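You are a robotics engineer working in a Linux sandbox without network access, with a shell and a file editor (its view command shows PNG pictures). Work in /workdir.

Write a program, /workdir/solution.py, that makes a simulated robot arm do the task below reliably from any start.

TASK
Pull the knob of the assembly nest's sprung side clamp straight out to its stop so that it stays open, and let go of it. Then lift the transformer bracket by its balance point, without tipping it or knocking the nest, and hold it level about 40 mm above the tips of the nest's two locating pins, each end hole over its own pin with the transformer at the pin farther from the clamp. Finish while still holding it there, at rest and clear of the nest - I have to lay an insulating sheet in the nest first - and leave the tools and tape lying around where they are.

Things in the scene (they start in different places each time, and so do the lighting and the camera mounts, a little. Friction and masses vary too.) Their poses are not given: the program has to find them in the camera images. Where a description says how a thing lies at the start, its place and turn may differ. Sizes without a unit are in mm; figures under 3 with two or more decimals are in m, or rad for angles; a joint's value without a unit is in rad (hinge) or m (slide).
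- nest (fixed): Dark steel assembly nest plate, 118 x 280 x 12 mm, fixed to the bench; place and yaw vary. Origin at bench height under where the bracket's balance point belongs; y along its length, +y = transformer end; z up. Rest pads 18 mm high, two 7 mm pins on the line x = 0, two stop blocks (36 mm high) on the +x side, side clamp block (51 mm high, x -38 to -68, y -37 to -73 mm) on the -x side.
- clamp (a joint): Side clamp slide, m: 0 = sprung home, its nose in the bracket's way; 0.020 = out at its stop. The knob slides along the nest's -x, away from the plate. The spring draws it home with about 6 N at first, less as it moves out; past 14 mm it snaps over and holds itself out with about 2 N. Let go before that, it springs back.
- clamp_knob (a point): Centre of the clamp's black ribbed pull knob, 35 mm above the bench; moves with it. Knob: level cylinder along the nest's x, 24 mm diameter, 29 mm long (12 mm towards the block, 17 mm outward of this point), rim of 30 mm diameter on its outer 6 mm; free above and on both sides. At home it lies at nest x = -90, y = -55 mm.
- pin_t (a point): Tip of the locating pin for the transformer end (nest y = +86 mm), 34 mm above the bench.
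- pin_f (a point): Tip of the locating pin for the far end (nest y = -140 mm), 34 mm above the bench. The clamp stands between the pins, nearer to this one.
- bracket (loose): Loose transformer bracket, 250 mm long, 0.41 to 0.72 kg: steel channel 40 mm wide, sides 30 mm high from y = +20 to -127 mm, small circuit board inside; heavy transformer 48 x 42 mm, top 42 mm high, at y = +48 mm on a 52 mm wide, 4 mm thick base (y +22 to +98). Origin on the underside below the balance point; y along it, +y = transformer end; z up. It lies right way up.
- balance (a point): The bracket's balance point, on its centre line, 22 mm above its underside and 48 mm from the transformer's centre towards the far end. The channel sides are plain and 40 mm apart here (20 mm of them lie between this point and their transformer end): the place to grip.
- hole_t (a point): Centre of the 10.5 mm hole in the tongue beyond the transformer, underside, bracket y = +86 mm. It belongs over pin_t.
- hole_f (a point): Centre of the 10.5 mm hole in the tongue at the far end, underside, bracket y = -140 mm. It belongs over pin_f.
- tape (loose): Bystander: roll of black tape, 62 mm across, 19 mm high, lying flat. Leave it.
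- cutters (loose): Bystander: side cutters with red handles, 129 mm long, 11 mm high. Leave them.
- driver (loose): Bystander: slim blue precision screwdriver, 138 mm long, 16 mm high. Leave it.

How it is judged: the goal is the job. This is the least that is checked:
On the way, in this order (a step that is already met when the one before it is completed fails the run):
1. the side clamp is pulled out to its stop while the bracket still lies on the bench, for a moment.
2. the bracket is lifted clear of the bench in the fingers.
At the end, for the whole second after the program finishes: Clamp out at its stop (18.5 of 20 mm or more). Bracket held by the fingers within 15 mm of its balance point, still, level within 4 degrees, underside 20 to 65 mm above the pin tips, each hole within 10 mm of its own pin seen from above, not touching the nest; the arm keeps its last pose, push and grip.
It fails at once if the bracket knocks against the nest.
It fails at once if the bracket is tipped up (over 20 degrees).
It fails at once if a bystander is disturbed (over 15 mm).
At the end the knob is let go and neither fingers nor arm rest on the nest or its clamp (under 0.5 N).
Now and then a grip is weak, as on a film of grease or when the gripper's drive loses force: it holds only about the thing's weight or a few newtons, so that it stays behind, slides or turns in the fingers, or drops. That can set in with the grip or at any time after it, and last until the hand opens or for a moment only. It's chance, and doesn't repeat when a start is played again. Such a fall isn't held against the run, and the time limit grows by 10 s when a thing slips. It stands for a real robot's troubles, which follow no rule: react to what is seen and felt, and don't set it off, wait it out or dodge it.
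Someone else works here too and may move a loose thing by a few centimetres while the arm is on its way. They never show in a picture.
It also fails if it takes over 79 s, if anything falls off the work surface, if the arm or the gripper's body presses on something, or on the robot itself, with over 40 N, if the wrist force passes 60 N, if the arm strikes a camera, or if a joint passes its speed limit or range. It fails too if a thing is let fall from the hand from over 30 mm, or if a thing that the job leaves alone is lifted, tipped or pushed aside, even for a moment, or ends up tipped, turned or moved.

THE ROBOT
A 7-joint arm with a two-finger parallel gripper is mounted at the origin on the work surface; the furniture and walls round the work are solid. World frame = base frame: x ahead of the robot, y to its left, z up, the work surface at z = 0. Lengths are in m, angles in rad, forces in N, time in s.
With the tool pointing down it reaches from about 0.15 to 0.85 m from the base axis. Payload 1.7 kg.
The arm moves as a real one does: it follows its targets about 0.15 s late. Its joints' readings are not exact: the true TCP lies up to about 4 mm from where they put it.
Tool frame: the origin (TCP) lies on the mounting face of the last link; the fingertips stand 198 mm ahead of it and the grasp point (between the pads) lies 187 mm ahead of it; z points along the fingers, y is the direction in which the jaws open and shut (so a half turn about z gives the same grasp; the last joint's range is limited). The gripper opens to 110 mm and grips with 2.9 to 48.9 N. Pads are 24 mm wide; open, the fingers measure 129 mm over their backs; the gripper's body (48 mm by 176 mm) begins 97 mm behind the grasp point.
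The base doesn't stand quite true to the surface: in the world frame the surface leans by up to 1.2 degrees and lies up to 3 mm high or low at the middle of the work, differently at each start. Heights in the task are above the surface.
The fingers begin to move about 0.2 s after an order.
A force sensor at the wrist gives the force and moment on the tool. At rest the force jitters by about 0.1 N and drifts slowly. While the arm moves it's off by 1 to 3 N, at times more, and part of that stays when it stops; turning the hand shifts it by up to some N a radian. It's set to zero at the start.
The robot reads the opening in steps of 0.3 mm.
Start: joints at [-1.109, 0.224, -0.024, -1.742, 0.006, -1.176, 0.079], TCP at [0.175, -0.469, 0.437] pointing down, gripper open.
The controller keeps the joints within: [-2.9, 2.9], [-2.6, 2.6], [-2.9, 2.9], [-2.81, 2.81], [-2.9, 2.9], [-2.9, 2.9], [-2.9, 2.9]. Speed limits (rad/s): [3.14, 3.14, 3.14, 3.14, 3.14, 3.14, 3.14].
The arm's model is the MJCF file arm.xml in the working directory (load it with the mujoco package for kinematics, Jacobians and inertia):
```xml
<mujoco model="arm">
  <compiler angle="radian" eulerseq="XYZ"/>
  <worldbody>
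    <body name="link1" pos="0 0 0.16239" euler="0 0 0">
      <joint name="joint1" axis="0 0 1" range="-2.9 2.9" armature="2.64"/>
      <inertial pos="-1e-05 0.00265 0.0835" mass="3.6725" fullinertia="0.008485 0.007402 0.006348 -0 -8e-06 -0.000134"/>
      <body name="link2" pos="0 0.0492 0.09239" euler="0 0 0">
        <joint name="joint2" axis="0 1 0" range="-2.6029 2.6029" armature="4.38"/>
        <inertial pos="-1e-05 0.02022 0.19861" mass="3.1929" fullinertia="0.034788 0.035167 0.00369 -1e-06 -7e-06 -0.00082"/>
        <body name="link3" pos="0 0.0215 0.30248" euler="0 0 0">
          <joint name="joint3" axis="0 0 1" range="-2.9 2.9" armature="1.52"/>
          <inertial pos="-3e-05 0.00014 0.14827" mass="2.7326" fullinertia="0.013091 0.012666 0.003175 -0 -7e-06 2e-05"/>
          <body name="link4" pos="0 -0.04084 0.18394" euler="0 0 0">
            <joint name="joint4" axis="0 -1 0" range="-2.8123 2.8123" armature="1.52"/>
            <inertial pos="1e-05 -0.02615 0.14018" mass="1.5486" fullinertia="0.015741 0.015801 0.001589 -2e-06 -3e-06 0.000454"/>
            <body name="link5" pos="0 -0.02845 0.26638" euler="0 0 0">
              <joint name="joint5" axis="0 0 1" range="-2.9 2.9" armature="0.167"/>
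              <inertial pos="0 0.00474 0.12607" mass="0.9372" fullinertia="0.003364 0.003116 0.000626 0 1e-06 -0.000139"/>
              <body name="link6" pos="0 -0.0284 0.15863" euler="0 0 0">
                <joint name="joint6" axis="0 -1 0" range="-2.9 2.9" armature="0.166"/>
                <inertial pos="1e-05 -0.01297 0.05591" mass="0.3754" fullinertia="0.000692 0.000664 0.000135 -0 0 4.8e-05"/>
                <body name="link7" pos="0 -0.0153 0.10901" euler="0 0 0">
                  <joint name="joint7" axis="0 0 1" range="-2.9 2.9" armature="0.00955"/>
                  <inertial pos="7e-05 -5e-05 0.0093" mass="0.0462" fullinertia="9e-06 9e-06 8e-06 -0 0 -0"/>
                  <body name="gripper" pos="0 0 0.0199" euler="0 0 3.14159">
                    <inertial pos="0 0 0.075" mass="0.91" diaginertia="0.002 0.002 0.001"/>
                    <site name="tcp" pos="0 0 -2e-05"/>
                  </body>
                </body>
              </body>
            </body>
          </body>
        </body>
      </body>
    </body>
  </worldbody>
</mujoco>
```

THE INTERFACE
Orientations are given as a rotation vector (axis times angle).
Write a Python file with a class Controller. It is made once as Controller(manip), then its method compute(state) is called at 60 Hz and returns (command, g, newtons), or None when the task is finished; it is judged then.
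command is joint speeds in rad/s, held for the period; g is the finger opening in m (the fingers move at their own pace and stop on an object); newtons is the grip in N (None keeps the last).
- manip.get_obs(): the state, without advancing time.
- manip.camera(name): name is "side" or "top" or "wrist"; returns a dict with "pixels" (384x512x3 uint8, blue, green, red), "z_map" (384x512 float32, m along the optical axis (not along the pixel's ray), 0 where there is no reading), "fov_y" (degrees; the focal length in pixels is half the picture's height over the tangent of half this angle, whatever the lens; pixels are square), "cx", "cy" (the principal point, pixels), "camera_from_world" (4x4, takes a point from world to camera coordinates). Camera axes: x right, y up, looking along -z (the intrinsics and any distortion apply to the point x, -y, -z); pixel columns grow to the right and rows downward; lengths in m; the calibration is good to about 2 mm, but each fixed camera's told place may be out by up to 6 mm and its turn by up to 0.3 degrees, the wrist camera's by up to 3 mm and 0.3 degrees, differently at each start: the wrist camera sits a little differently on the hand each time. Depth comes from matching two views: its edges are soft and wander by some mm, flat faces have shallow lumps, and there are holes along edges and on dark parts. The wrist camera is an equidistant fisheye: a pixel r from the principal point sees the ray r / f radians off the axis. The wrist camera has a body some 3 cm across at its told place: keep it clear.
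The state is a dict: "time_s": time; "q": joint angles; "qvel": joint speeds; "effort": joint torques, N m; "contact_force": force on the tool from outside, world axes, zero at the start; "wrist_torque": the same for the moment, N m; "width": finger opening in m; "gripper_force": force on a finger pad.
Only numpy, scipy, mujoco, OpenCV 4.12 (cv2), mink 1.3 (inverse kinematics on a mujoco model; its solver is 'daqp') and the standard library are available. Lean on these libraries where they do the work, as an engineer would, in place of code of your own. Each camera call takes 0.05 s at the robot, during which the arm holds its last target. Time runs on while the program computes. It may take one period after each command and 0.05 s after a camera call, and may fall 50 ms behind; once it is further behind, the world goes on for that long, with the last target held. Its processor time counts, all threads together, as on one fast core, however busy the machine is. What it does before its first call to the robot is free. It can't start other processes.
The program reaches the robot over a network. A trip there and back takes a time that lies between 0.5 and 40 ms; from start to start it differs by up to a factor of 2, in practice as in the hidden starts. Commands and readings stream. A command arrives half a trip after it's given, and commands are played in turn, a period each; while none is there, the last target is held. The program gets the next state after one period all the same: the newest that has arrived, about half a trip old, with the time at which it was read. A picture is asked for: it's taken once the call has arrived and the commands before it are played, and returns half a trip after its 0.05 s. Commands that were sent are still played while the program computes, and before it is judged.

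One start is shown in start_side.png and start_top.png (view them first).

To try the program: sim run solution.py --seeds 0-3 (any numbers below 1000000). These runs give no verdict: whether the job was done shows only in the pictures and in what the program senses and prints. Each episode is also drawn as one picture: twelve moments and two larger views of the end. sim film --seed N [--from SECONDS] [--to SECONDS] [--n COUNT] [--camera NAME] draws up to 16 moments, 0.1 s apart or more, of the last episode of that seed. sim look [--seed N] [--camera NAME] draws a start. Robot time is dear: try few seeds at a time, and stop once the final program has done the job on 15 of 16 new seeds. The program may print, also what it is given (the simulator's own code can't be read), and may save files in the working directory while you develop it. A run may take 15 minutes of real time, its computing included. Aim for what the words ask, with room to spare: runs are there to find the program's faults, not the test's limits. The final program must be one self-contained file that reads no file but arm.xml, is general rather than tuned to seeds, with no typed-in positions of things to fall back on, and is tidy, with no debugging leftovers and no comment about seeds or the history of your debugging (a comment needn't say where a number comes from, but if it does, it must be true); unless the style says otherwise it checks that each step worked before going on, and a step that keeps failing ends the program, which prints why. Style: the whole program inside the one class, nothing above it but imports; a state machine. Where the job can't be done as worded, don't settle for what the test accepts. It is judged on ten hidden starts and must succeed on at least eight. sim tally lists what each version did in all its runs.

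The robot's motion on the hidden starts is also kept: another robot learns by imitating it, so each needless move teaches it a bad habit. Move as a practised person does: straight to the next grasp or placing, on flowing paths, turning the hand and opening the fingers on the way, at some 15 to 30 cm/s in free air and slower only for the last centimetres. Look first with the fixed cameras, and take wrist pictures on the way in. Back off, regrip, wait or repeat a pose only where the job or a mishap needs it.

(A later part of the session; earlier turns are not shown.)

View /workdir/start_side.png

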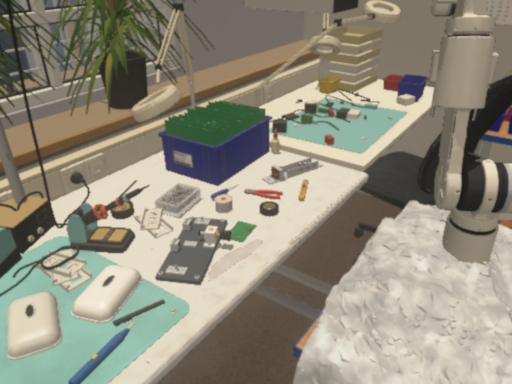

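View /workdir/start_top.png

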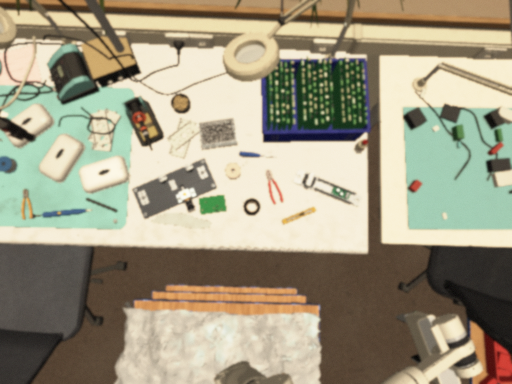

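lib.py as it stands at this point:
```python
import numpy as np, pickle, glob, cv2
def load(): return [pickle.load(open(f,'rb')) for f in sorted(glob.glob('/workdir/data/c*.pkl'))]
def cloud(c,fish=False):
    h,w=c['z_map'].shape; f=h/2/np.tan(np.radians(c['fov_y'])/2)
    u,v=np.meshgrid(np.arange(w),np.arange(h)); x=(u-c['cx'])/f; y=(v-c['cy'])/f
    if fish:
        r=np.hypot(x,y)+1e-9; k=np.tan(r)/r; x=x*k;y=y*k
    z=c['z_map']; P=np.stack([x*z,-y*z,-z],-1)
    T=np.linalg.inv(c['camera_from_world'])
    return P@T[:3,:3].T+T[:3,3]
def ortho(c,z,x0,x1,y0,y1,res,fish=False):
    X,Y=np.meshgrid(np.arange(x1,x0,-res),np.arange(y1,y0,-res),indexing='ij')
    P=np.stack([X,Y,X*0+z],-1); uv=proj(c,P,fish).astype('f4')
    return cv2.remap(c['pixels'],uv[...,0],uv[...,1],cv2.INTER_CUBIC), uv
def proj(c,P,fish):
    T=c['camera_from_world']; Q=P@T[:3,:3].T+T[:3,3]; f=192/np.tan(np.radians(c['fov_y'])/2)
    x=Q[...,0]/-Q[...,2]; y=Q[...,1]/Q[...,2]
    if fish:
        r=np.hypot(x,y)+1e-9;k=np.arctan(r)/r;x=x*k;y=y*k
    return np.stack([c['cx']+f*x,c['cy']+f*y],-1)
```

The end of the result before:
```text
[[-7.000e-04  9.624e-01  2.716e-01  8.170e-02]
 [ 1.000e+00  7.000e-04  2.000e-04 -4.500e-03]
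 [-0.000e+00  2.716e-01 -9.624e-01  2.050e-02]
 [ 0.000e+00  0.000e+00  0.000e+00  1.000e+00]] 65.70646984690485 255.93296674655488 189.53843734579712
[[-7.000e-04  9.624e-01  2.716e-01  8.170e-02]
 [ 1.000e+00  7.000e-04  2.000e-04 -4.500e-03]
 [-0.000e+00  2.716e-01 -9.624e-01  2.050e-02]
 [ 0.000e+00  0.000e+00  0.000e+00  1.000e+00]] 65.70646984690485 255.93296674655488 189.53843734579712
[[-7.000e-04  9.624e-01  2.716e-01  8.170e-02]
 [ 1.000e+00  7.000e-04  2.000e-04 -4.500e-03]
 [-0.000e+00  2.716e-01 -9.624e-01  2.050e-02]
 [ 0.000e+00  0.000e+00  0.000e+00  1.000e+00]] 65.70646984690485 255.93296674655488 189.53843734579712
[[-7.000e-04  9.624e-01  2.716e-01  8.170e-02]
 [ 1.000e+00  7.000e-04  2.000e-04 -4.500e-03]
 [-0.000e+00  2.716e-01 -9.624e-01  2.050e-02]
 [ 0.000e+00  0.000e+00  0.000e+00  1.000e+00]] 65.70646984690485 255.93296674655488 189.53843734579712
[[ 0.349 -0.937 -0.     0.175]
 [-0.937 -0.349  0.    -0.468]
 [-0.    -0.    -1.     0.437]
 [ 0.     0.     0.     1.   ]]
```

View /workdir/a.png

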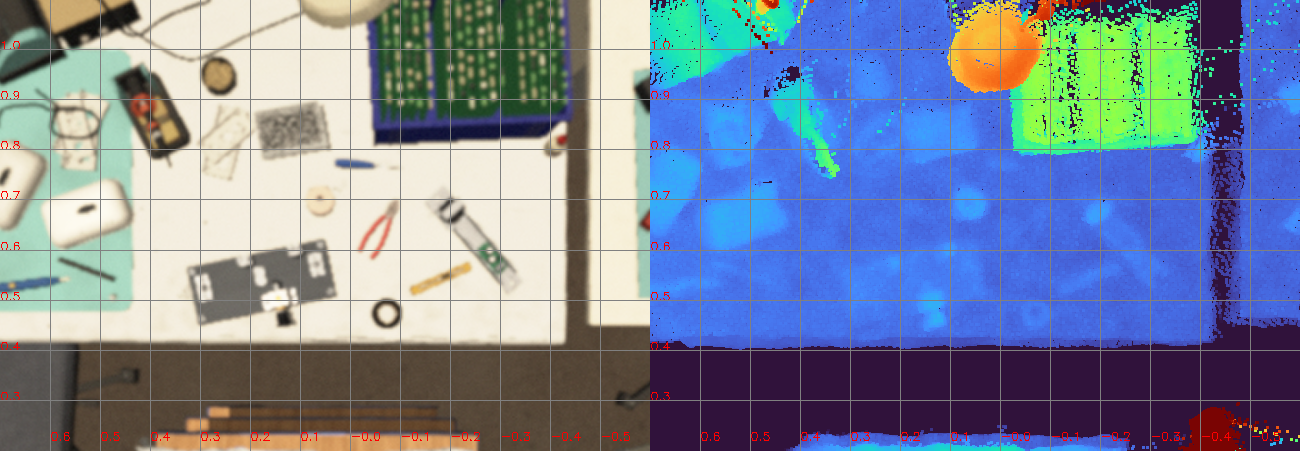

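```bash
cd /workdir; cat > cap2.py <<'E'
import numpy as np, pickle, time, mujoco, mink
from scipy.spatial.transform import Rotation as Rot
class Controller:
    def __init__(s, m):
        s.m=m; s.model=mujoco.MjModel.from_xml_path('arm.xml'); s.c=mink.Configuration(s.model)
        s.ft=mink.FrameTask('tcp','site',1.,.5,lm_damping=1e-3); s.pt=mink.PostureTask(s.model,[0,0,.02,0,.02,0,0]); s.pt.set_target(np.zeros(7))
        s.gen=None; s.log=[]; s.pics=[]; s.g=.11
    def go(s,p,T,shots=()):
        p=np.array(p,float); p0=s.p.copy(); n=int(T*60)
        for i in range(1,n+1):
            u=i/n; s.p=p0+(p-p0)*(10*u**3-15*u**4+6*u**5)
            if i in [int(x*n) for x in shots]: s.shot()
            yield
    def shot(s,n='wrist'):
        c=s.m.camera(n); s.pics.append(dict(c=c,st=s.st,after=s.m.get_obs(),p=s.p.copy(),name=n))
    def run(s):
        r=np.radians
        yield from s.go([.47,.13,.17,r(13)],3.5,(.6,.7,.8))
        yield from s.go(s.p,.5); s.shot()
        s.g=.06
        yield from s.go([.47,.13,.09,r(13)],1,(.5,))
        yield from s.go(s.p,.5); s.shot()
        yield from s.go([.47,.13,.15,r(13)],.7)
        yield from s.go([.645,-.232,.15,r(45)],2.5,(.5,.65,.8))
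        yield from s.go(s.p,.5); s.shot()
        yield from s.go([.645,-.232,.07,r(45)],1,(.5,))
        yield from s.go(s.p,.5); s.shot()
        yield from s.go([.645,-.232,.12,r(45)],.7)
        yield from s.go([.545,.2,.11,r(103)],2.5,(.6,.8))
        yield from s.go(s.p,.5); s.shot(); s.shot('top'); s.shot('side')
        pickle.dump((s.pics,s.log),open('/workdir/data/w0.pkl','wb'))
    def compute(s, st):
        s.st=st
        if s.gen is None:
            s.c.update(st['q']); T=s.c.get_transform_frame_to_world('tcp','site').as_matrix()
            s.p=np.r_[T[:3,3]+T[:3,2]*.187,np.arctan2(T[1,0],T[0,0])]; s.gen=s.run()
        try: next(s.gen)
        except StopIteration: return None
        R=Rot.from_euler('z',s.p[3]).as_matrix()@np.diag([1,-1,-1])
        s.ft.set_target(mink.SE3.from_rotation_and_translation(mink.SO3.from_matrix(R),s.p[:3]-R[:,2]*.187))
        v=mink.solve_ik(s.c,[s.ft,s.pt],1/60,'daqp',1e-6); v=np.clip(v,-2,2); s.c.integrate_inplace(v,1/60)
        s.log.append((st,s.c.q.copy(),s.p.copy()))
        return v,s.g,20
E
sim run cap2.py --seeds 0-0
python - <<'E'
from lib import *
p,l=pickle.load(open('data/w0.pkl','rb'))
print(len(p))
for x in p: print(x['st']['time_s'],x['after']['time_s'],x['p'].round(3))
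ims=[x['c']['pixels'] for x in p]; ims+= [ims[0]*0]*(20-len(ims))
cv2.imwrite('a.png',np.vstack([np.hstack(ims[i:i+4]) for i in range(0,20,4)]))
E
```

View /workdir/a.png

```text
seed 0: ran (16.81 s)
  peaks (forces smoothed over 0.04 s; joint_speed as a share of its limit): {'wrist_N': 1.58, 'joint_speed': 0.31}
seed 0 drawn, picture: /workdir/pics/film_13_0.png
1 run
17
2.075 2.1417 [ 0.376 -0.06   0.195 -0.231]
2.4917 2.55 [ 0.422  0.032  0.183 -0.008]
2.9 2.9667 [0.453 0.095 0.175 0.143]
4.1833 4.25 [0.47  0.13  0.17  0.227]
4.7333 4.7917 [0.47  0.13  0.13  0.227]
5.8083 5.875 [0.47  0.13  0.09  0.227]
7.8083 7.875 [ 0.558 -0.051  0.15   0.506]
8.2417 8.3083 [ 0.603 -0.145  0.15   0.651]
8.6917 8.7583 [ 0.635 -0.211  0.15   0.753]
9.775 9.8417 [ 0.645 -0.232  0.15   0.785]
10.325 10.3917 [ 0.645 -0.232  0.11   0.785]
11.4083 11.475 [ 0.645 -0.232  0.07   0.785]
13.6583 13.725 [0.577 0.063 0.113 1.476]
14.225 14.2917 [0.551 0.175 0.111 1.739]
15.3083 15.3667 [0.545 0.2   0.11  1.798]
15.3083 15.4333 [0.545 0.2   0.11  1.798]
15.3083 15.5 [0.545 0.2   0.11  1.798]
```

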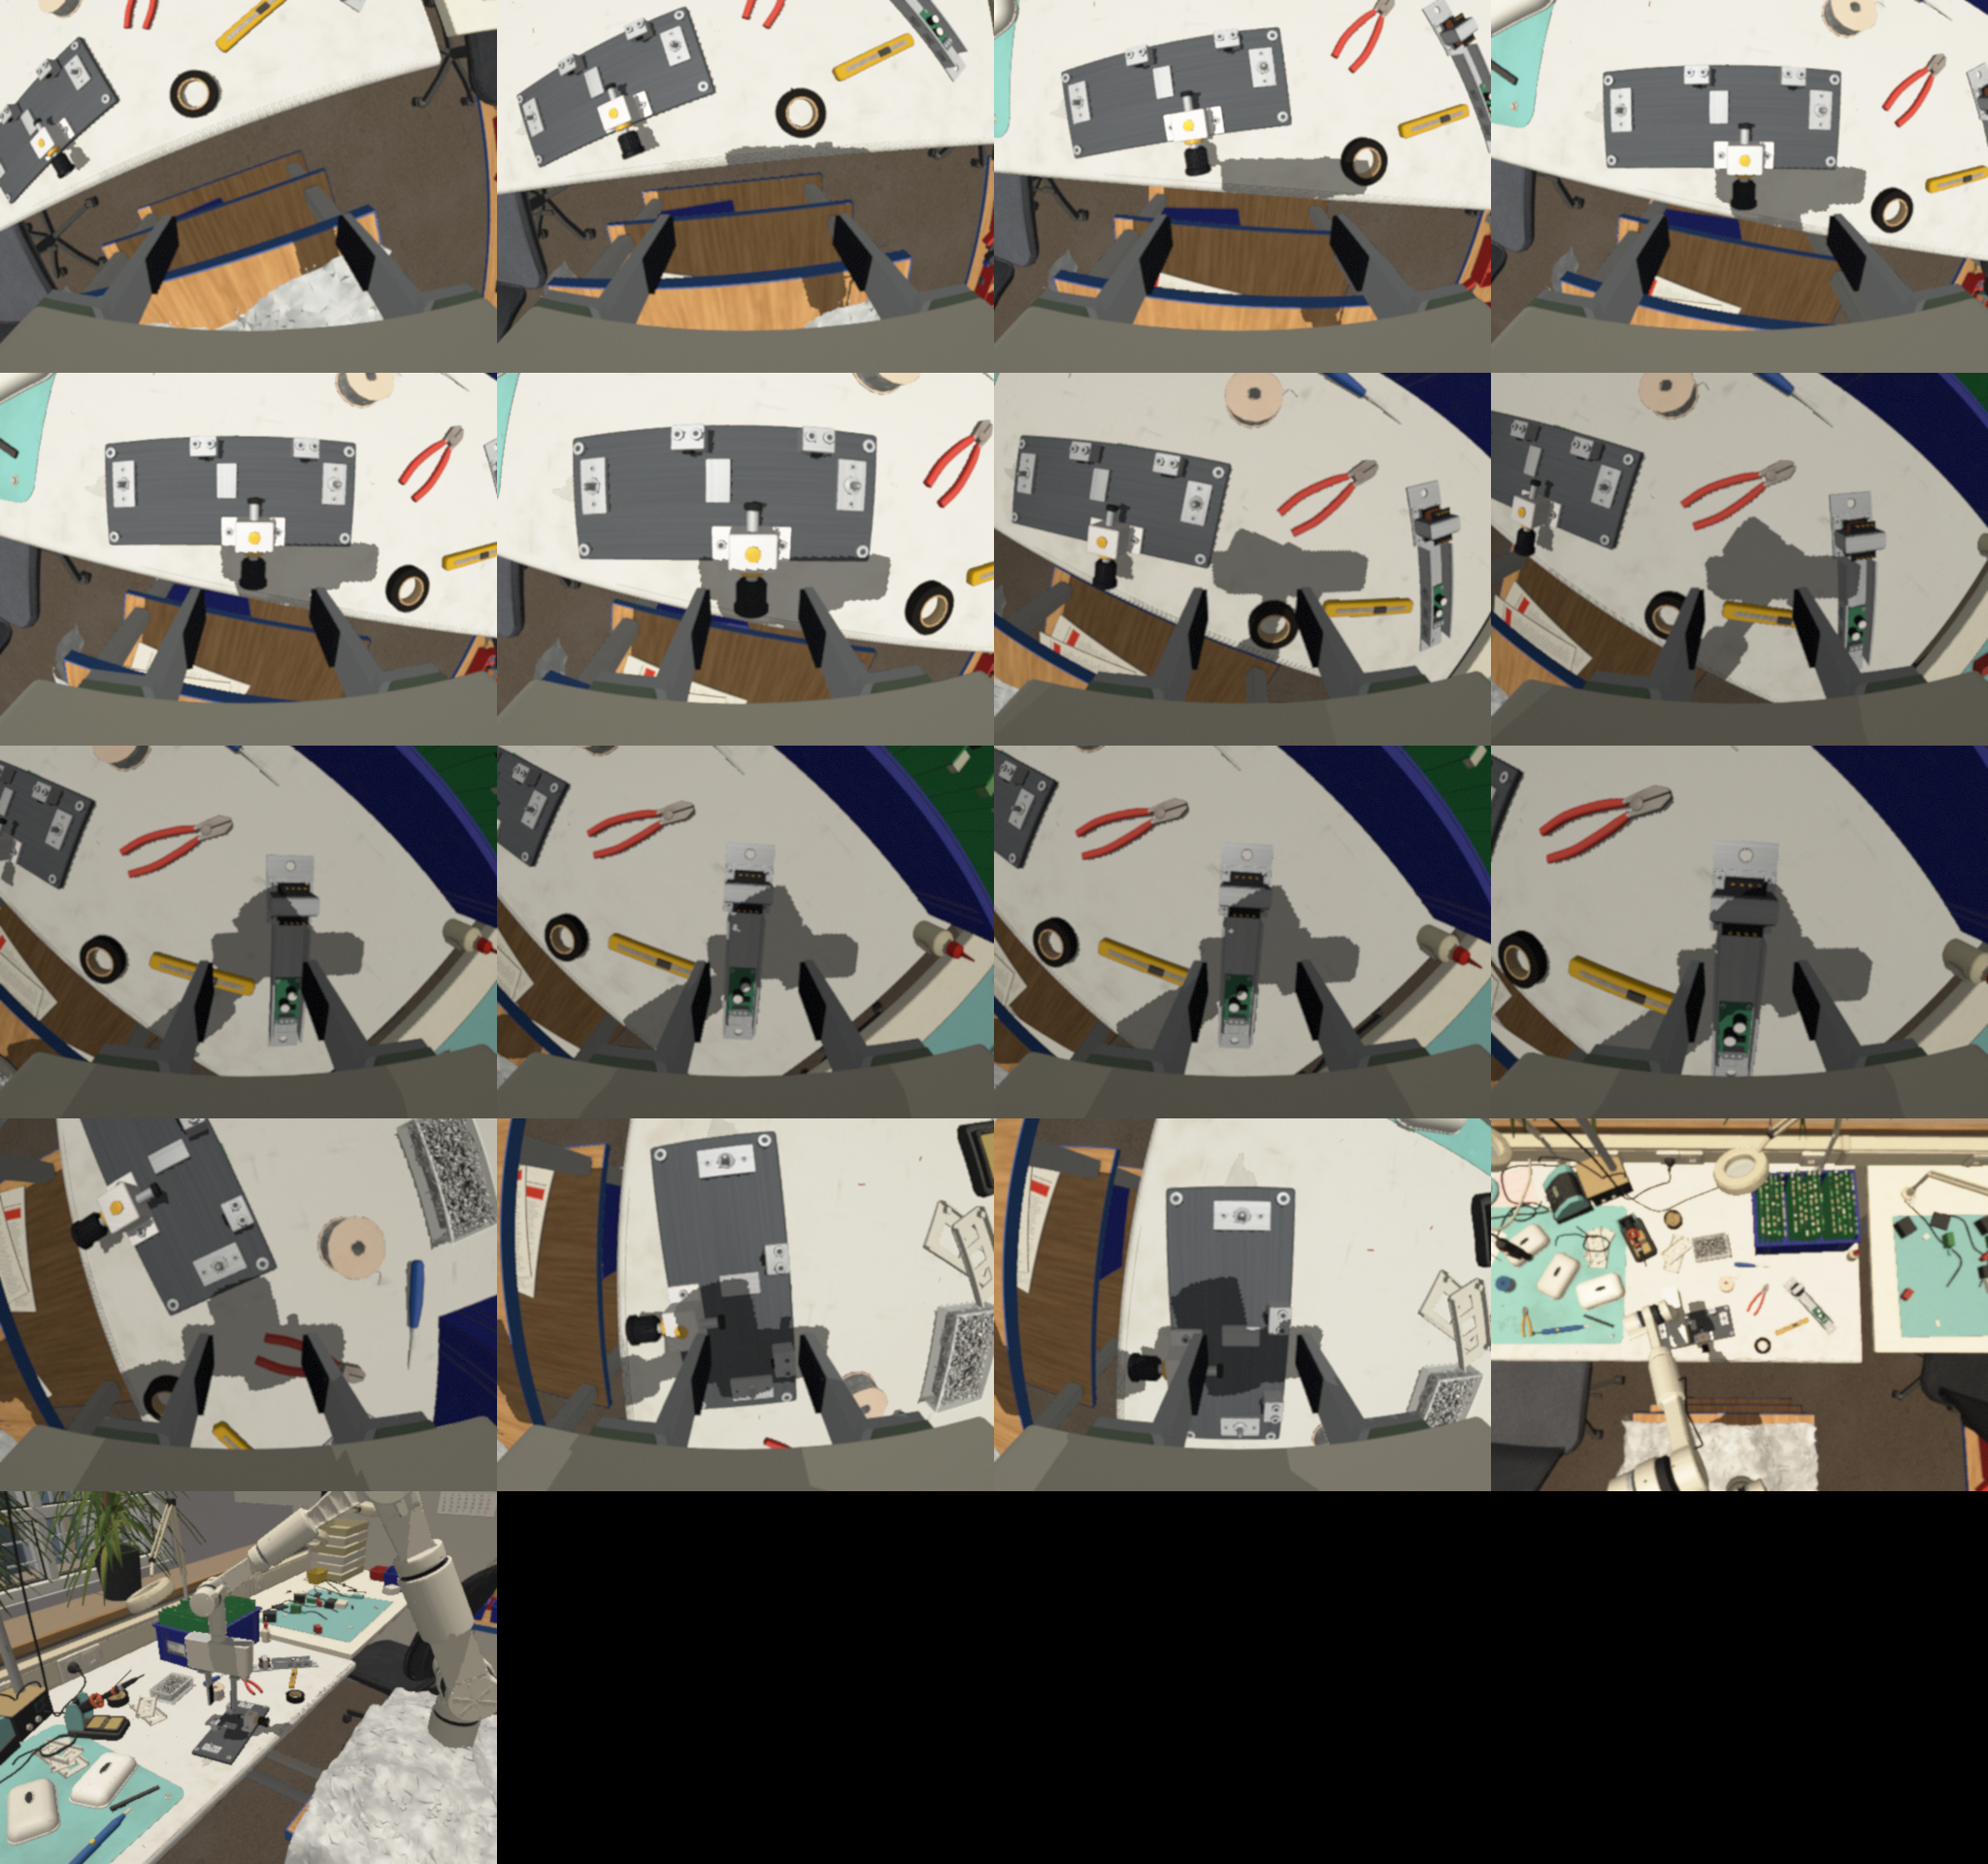

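```bash
cd /workdir; python - <<'E'
from lib import *
p,l=pickle.load(open('data/w0.pkl','rb'))
ims=[]
for i in (2,3,5,8,9,11):
    c=p[i]['c']; P=cloud(c,True); im=cv2.applyColorMap(np.clip((P[...,2]+.015)/.07*255,0,255).astype('u1'),cv2.COLORMAP_TURBO); im[c['z_map']==0]=0
    ims.append(im)
    k=(abs(P[...,2])<.012)&(c['z_map']>0)&(c['pixels'].min(-1)>140)
    Q=P[k]; A=np.c_[Q[:,:2]-[.55,0],np.ones(len(Q))]
    w=np.ones(len(Q),bool)
    for _ in range(5):
        co=np.linalg.lstsq(A[w],Q[w,2],rcond=None)[0]; r=Q[:,2]-A@co; w=abs(r)<2.5*r[w].std()
    print(i,co.round(4),r[w].std())
cv2.imwrite('a.png',np.vstack([np.hstack(ims[i:i+3]) for i in range(0,6,3)]))
cv2.imwrite('b.png',np.vstack([cv2.resize(p[5]['c']['pixels'][30:280,60:420],None,fx=4,fy=4,interpolation=cv2.INTER_CUBIC),cv2.resize(np.hstack([p[i]['c']['pixels'][80:340,200:320] for i in(9,10,11)]),None,fx=4,fy=4,interpolation=cv2.INTER_CUBIC)]))
import mujoco
m=mujoco.MjModel.from_xml_path('arm.xml'); da=mujoco.MjData(m)
def fk(q):
    da.qpos[:]=q; mujoco.mj_kinematics(m,da); T=np.eye(4);T[:3,:3]=da.site_xmat[0].reshape(3,3);T[:3,3]=da.site_xpos[0];return T
for x in p[:15]:
    print([(np.linalg.inv(fk(x[k]['q']))@np.linalg.inv(x['c']['camera_from_world']))[:3,3].round(4) for k in('st','after')])
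for st,q,pp in l[::20]:
    T=fk(st['q']); print(round(st['time_s'],2),((T[:3,3]+T[:3,2]*.187-pp[:3])*1000).round(1),st['contact_force'].round(1),st['wrist_torque'].round(2),round(st['width'],4),st['q'].round(2))
E
```

View /workdir/a.png

View /workdir/b.png

```text
2 [-0.0056  0.0128  0.0042] 0.0008151340016678849
3 [-0.0059  0.0123  0.0041] 0.00082318537052306
5 [-0.0061  0.0123  0.0032] 0.0007144358583196189
8 [-0.009   0.013   0.0048] 0.0007394289983212474
9 [-0.0092  0.0129  0.0049] 0.0007333849321519059
11 [-0.0094  0.0131  0.0041] 0.0006658306763289944
[array([ 0.082 , -0.0113,  0.0214]), array([0.0796, 0.0155, 0.0181])]
[array([ 0.0833, -0.0099,  0.0211]), array([0.0774, 0.0085, 0.0191])]
[array([ 0.0833, -0.0079,  0.0209]), array([0.0768, 0.005 , 0.0194])]
[array([ 0.0817, -0.0046,  0.0205]), array([ 0.0817, -0.0045,  0.0205])]
[array([ 0.0817, -0.0045,  0.0225]), array([ 0.0818, -0.0046,  0.0151])]
[array([ 0.0817, -0.0045,  0.0205]), array([ 0.0817, -0.0045,  0.0205])]
[array([ 0.0818, -0.0003,  0.0205]), array([ 0.0819, -0.0176,  0.0205])]
[array([ 0.081 , -0.0004,  0.0206]), array([ 0.084 , -0.0168,  0.0204])]
[array([ 0.0809, -0.0019,  0.0206]), array([ 0.0842, -0.0119,  0.0204])]
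[array([ 0.0817, -0.0045,  0.0205]), array([ 0.0817, -0.0046,  0.0205])]
[array([ 0.0817, -0.0046,  0.0226]), array([ 0.0818, -0.0045,  0.0139])]
[array([ 0.0817, -0.0045,  0.0205]), array([ 0.0817, -0.0045,  0.0205])]
[array([ 0.0866, -0.0079,  0.0206]), array([0.0669, 0.0048, 0.0202])]
[array([ 0.085 , -0.0057,  0.0205]), array([ 0.0724, -0.0014,  0.0204])]
[array([ 0.0817, -0.0045,  0.0205]), array([ 0.0817, -0.0045,  0.0205])]
0.0 [-0. -0.  0.] [0. 0. 0.] [-0. -0. -0.] 0.1103 [-1.11  0.22 -0.02 -1.74  0.01 -1.18  0.08]
0.33 [-1.9 -4.5  1. ] [-0.1 -0.2  0.2] [-0.02 -0.   -0.01] 0.11 [-1.13  0.22 -0.   -1.75  0.   -1.18  0.08]
0.66 [ -8.9 -17.5   2.3] [-0.6  0.2  0.2] [-0.02  0.01 -0.01] 0.11 [-1.1   0.2  -0.   -1.78 -0.   -1.16  0.08]
0.99 [-16.2 -33.2   4.5] [-0.5  0.3 -0.7] [-0.02  0.01 -0.  ] 0.11 [-1.02  0.15 -0.   -1.86 -0.   -1.14  0.06]
1.32 [-22.8 -47.1   6.5] [-1.8  0.1 -0.5] [-0.03  0.02  0.  ] 0.11 [-0.86  0.07 -0.   -1.97 -0.   -1.1   0.05]
1.66 [-26.6 -55.1   7.7] [ 0.2 -0.3  1.2] [-0.    0.03  0.  ] 0.11 [-0.6   0.   -0.   -2.07 -0.   -1.07  0.08]
1.99 [-26.7 -55.5   8.4] [-0.1  0.6  0.3] [-0.01  0.02  0.01] 0.11 [-0.28 -0.01 -0.   -2.12 -0.   -1.03  0.14]
2.39 [-23.9 -45.7   6.5] [-1.5 -1.4 -0.8] [-0.03  0.03  0.01] 0.11 [ 0.01  0.06  0.   -2.09 -0.   -0.99  0.19]
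2.78 [-17.6 -31.9   4.7] [ 0.9 -0.2 -2. ] [-0.02  0.03  0.01] 0.11 [ 0.21  0.15  0.   -2.01 -0.   -0.98  0.18]
3.18 [ -8.7 -15.9   2.4] [-1.  -0.9 -0.5] [-0.01  0.03  0.01] 0.11 [ 0.31  0.23  0.   -1.93 -0.   -0.97  0.15]
3.52 [-2.1 -4.2  0.5] [-0.4  0.3 -0.6] [-0.    0.03  0.  ] 0.11 [ 0.35  0.27  0.   -1.89 -0.   -0.98  0.13]
3.85 [-0.  -0.3  0.1] [-0.8 -0.4 -0.2] [-0.03  0.03  0.01] 0.11 [ 0.36  0.28 -0.   -1.89 -0.   -0.98  0.13]
4.18 [ 0.1 -0.1  0.1] [-0.8 -0.4 -0.3] [-0.02  0.04  0.02] 0.11 [ 0.36  0.28 -0.   -1.89 -0.   -0.98  0.13]
4.58 [ 1.2  0.4 15.6] [-0.4 -0.4  0.3] [-0.    0.01  0.01] 0.0977 [ 0.36  0.28 -0.   -1.89 -0.   -0.97  0.13]
4.97 [ 0.3  0.  21.9] [-0.5 -0.9  0.4] [-0.01  0.02  0.01] 0.0602 [ 0.36  0.33 -0.   -1.93 -0.   -0.88  0.13]
5.31 [-0.4 -0.2  3.1] [-0.3 -0.8 -1.1] [-0.01  0.01 -0.  ] 0.0599 [ 0.36  0.38 -0.   -1.96 -0.   -0.8   0.13]
5.64 [0.3 0.  0.4] [-0.8 -0.3 -0.1] [-0.01  0.04  0.  ] 0.0599 [ 0.36  0.39 -0.   -1.96 -0.   -0.79  0.13]
6.04 [ 0.1 -0.  -6.9] [-0.6 -0.4  0. ] [-0.02  0.03  0.01] 0.0599 [ 0.36  0.39 -0.   -1.96 -0.   -0.79  0.13]
6.38 [ -0.3  -0.2 -24.4] [-0.2 -0.5 -0.5] [-0.02  0.02  0.01] 0.0599 [ 0.36  0.34 -0.   -1.94 -0.   -0.86  0.13]
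6.71 [-0.   0.8 -0.8] [-0.3 -0.   0.2] [-0.01  0.02  0.01] 0.0599 [ 0.36  0.3  -0.   -1.91 -0.   -0.93  0.13]
7.04 [-6.3 13.4  0.4] [-0.9 -0.4  0.3] [0.01 0.05 0.01] 0.0599 [ 0.34  0.3  -0.   -1.9  -0.   -0.93  0.1 ]
7.38 [-15.2  31.8   0.3] [-0.3  0.3 -0.1] [0.02 0.04 0.  ] 0.0599 [ 0.27  0.32 -0.   -1.88 -0.   -0.94 -0.03]
7.71 [-21.5  45.3   0.4] [-1.3  1.4 -0.3] [-0.    0.03  0.01] 0.0599 [ 0.12  0.36 -0.   -1.82 -0.   -0.96 -0.27]
8.11 [-21.9  44.7   0.3] [-1.4 -0.2  1.2] [ 0.02  0.06 -0.  ] 0.0599 [-0.04  0.44 -0.   -1.69 -0.   -1.01 -0.58]
8.51 [-16.4  32.4   0. ] [-1.7  2.  -0.1] [0.02 0.05 0.  ] 0.0599 [-0.18  0.54 -0.   -1.53 -0.   -1.07 -0.84]
8.91 [-7.3 13.2 -0.3] [-1.1 -1.   0.1] [-0.02  0.04 -0.  ] 0.0599 [-0.26  0.62 -0.   -1.4  -0.   -1.12 -1.01]
9.24 [-1.1  1.6  0. ] [-0.7 -0.6 -0.2] [-0.04  0.01  0.01] 0.0599 [-0.28  0.65 -0.   -1.34 -0.   -1.15 -1.06]
9.57 [-0.1 -0.   0.2] [-0.6 -0.5 -0.2] [-0.02  0.02  0.01] 0.0599 [-0.28  0.66 -0.   -1.34 -0.   -1.15 -1.07]
9.97 [-0.1 -0.3  2.2] [-0.9 -0.6  0. ] [-0.03  0.03  0.01] 0.0599 [-0.28  0.66 -0.   -1.34 -0.   -1.15 -1.07]
10.31 [ 0.7 -0.3 23.2] [-0.9 -1.3  0.5] [-0.02  0.03  0.02] 0.0599 [-0.28  0.67 -0.   -1.35 -0.   -1.12 -1.07]
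10.71 [ 0.1 -0.1 16.4] [-0.4 -1.5  1. ] [-0.02  0.03  0.02] 0.0599 [-0.28  0.71 -0.   -1.39 -0.   -1.04 -1.07]
11.04 [-0.  -0.1  0.5] [-0.6 -0.7 -0.1] [-0.03  0.02  0.01] 0.0599 [-0.28  0.74 -0.   -1.4  -0.   -1.   -1.07]
11.38 [ 0.2 -0.1  0.4] [-0.9 -0.8 -0.3] [-0.03  0.04  0.02] 0.0599 [-0.28  0.74 -0.   -1.41 -0.   -1.   -1.07]
11.78 [ -1.3   0.4 -18.7] [-1.  -1.  -0.5] [-0.01  0.04  0.01] 0.0599 [-0.28  0.73 -0.   -1.4   0.   -1.01 -1.07]
12.11 [ 0.5 -0.2 -9.6] [-0.4 -0.8  0.3] [-0.02  0.02  0.01] 0.0599 [-0.28  0.69 -0.   -1.38  0.   -1.07 -1.07]
12.44 [ 1.2 -5.3 -0.1] [-1.1 -0.2  0.1] [-0.02  0.03  0.01] 0.0599 [-0.28  0.68 -0.   -1.37  0.   -1.09 -1.07]
12.78 [  5.5 -24.9   0.5] [-0.6 -0.7 -0.8] [-0.05  0.   -0.  ] 0.0599 [-0.26  0.66 -0.   -1.4   0.   -1.08 -1.09]
13.11 [ 10.6 -44.9   1.2] [-0.4 -0.  -0.2] [-0.07  0.02  0.01] 0.0599 [-0.18  0.61 -0.   -1.5   0.   -1.03 -1.14]
13.44 [ 13.2 -55.5   1.7] [-1.4  0.5  1.4] [-0.04  0.03  0.01] 0.0599 [-0.03  0.55 -0.   -1.61  0.   -0.98 -1.22]
13.84 [  9.3 -39.7   1.5] [-1.5 -2.4  0.7] [-0.1   0.01  0.02] 0.0599 [ 0.17  0.51  0.   -1.69  0.   -0.94 -1.29]
14.18 [  7.4 -32.2   1.2] [-1.1  0.4  0.4] [-0.01  0.02  0.01] 0.0599 [ 0.31  0.5   0.   -1.71  0.   -0.93 -1.33]
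14.57 [  2.4 -10.4   0.6] [-0.4 -1.3  0.2] [-0.02  0.02  0.02] 0.0599 [ 0.4   0.51  0.   -1.7   0.   -0.93 -1.36]
14.91 [ 0.2 -0.5 -0. ] [-0.5 -1.3 -0.2] [-0.04  0.01  0.01] 0.0599 [ 0.42  0.51  0.   -1.7   0.   -0.93 -1.37]
15.24 [ 0.1 -0.2  0. ] [-0.2 -1.1 -0. ] [-0.04  0.    0.01] 0.0599 [ 0.42  0.51 -0.   -1.7   0.   -0.93 -1.37]
```

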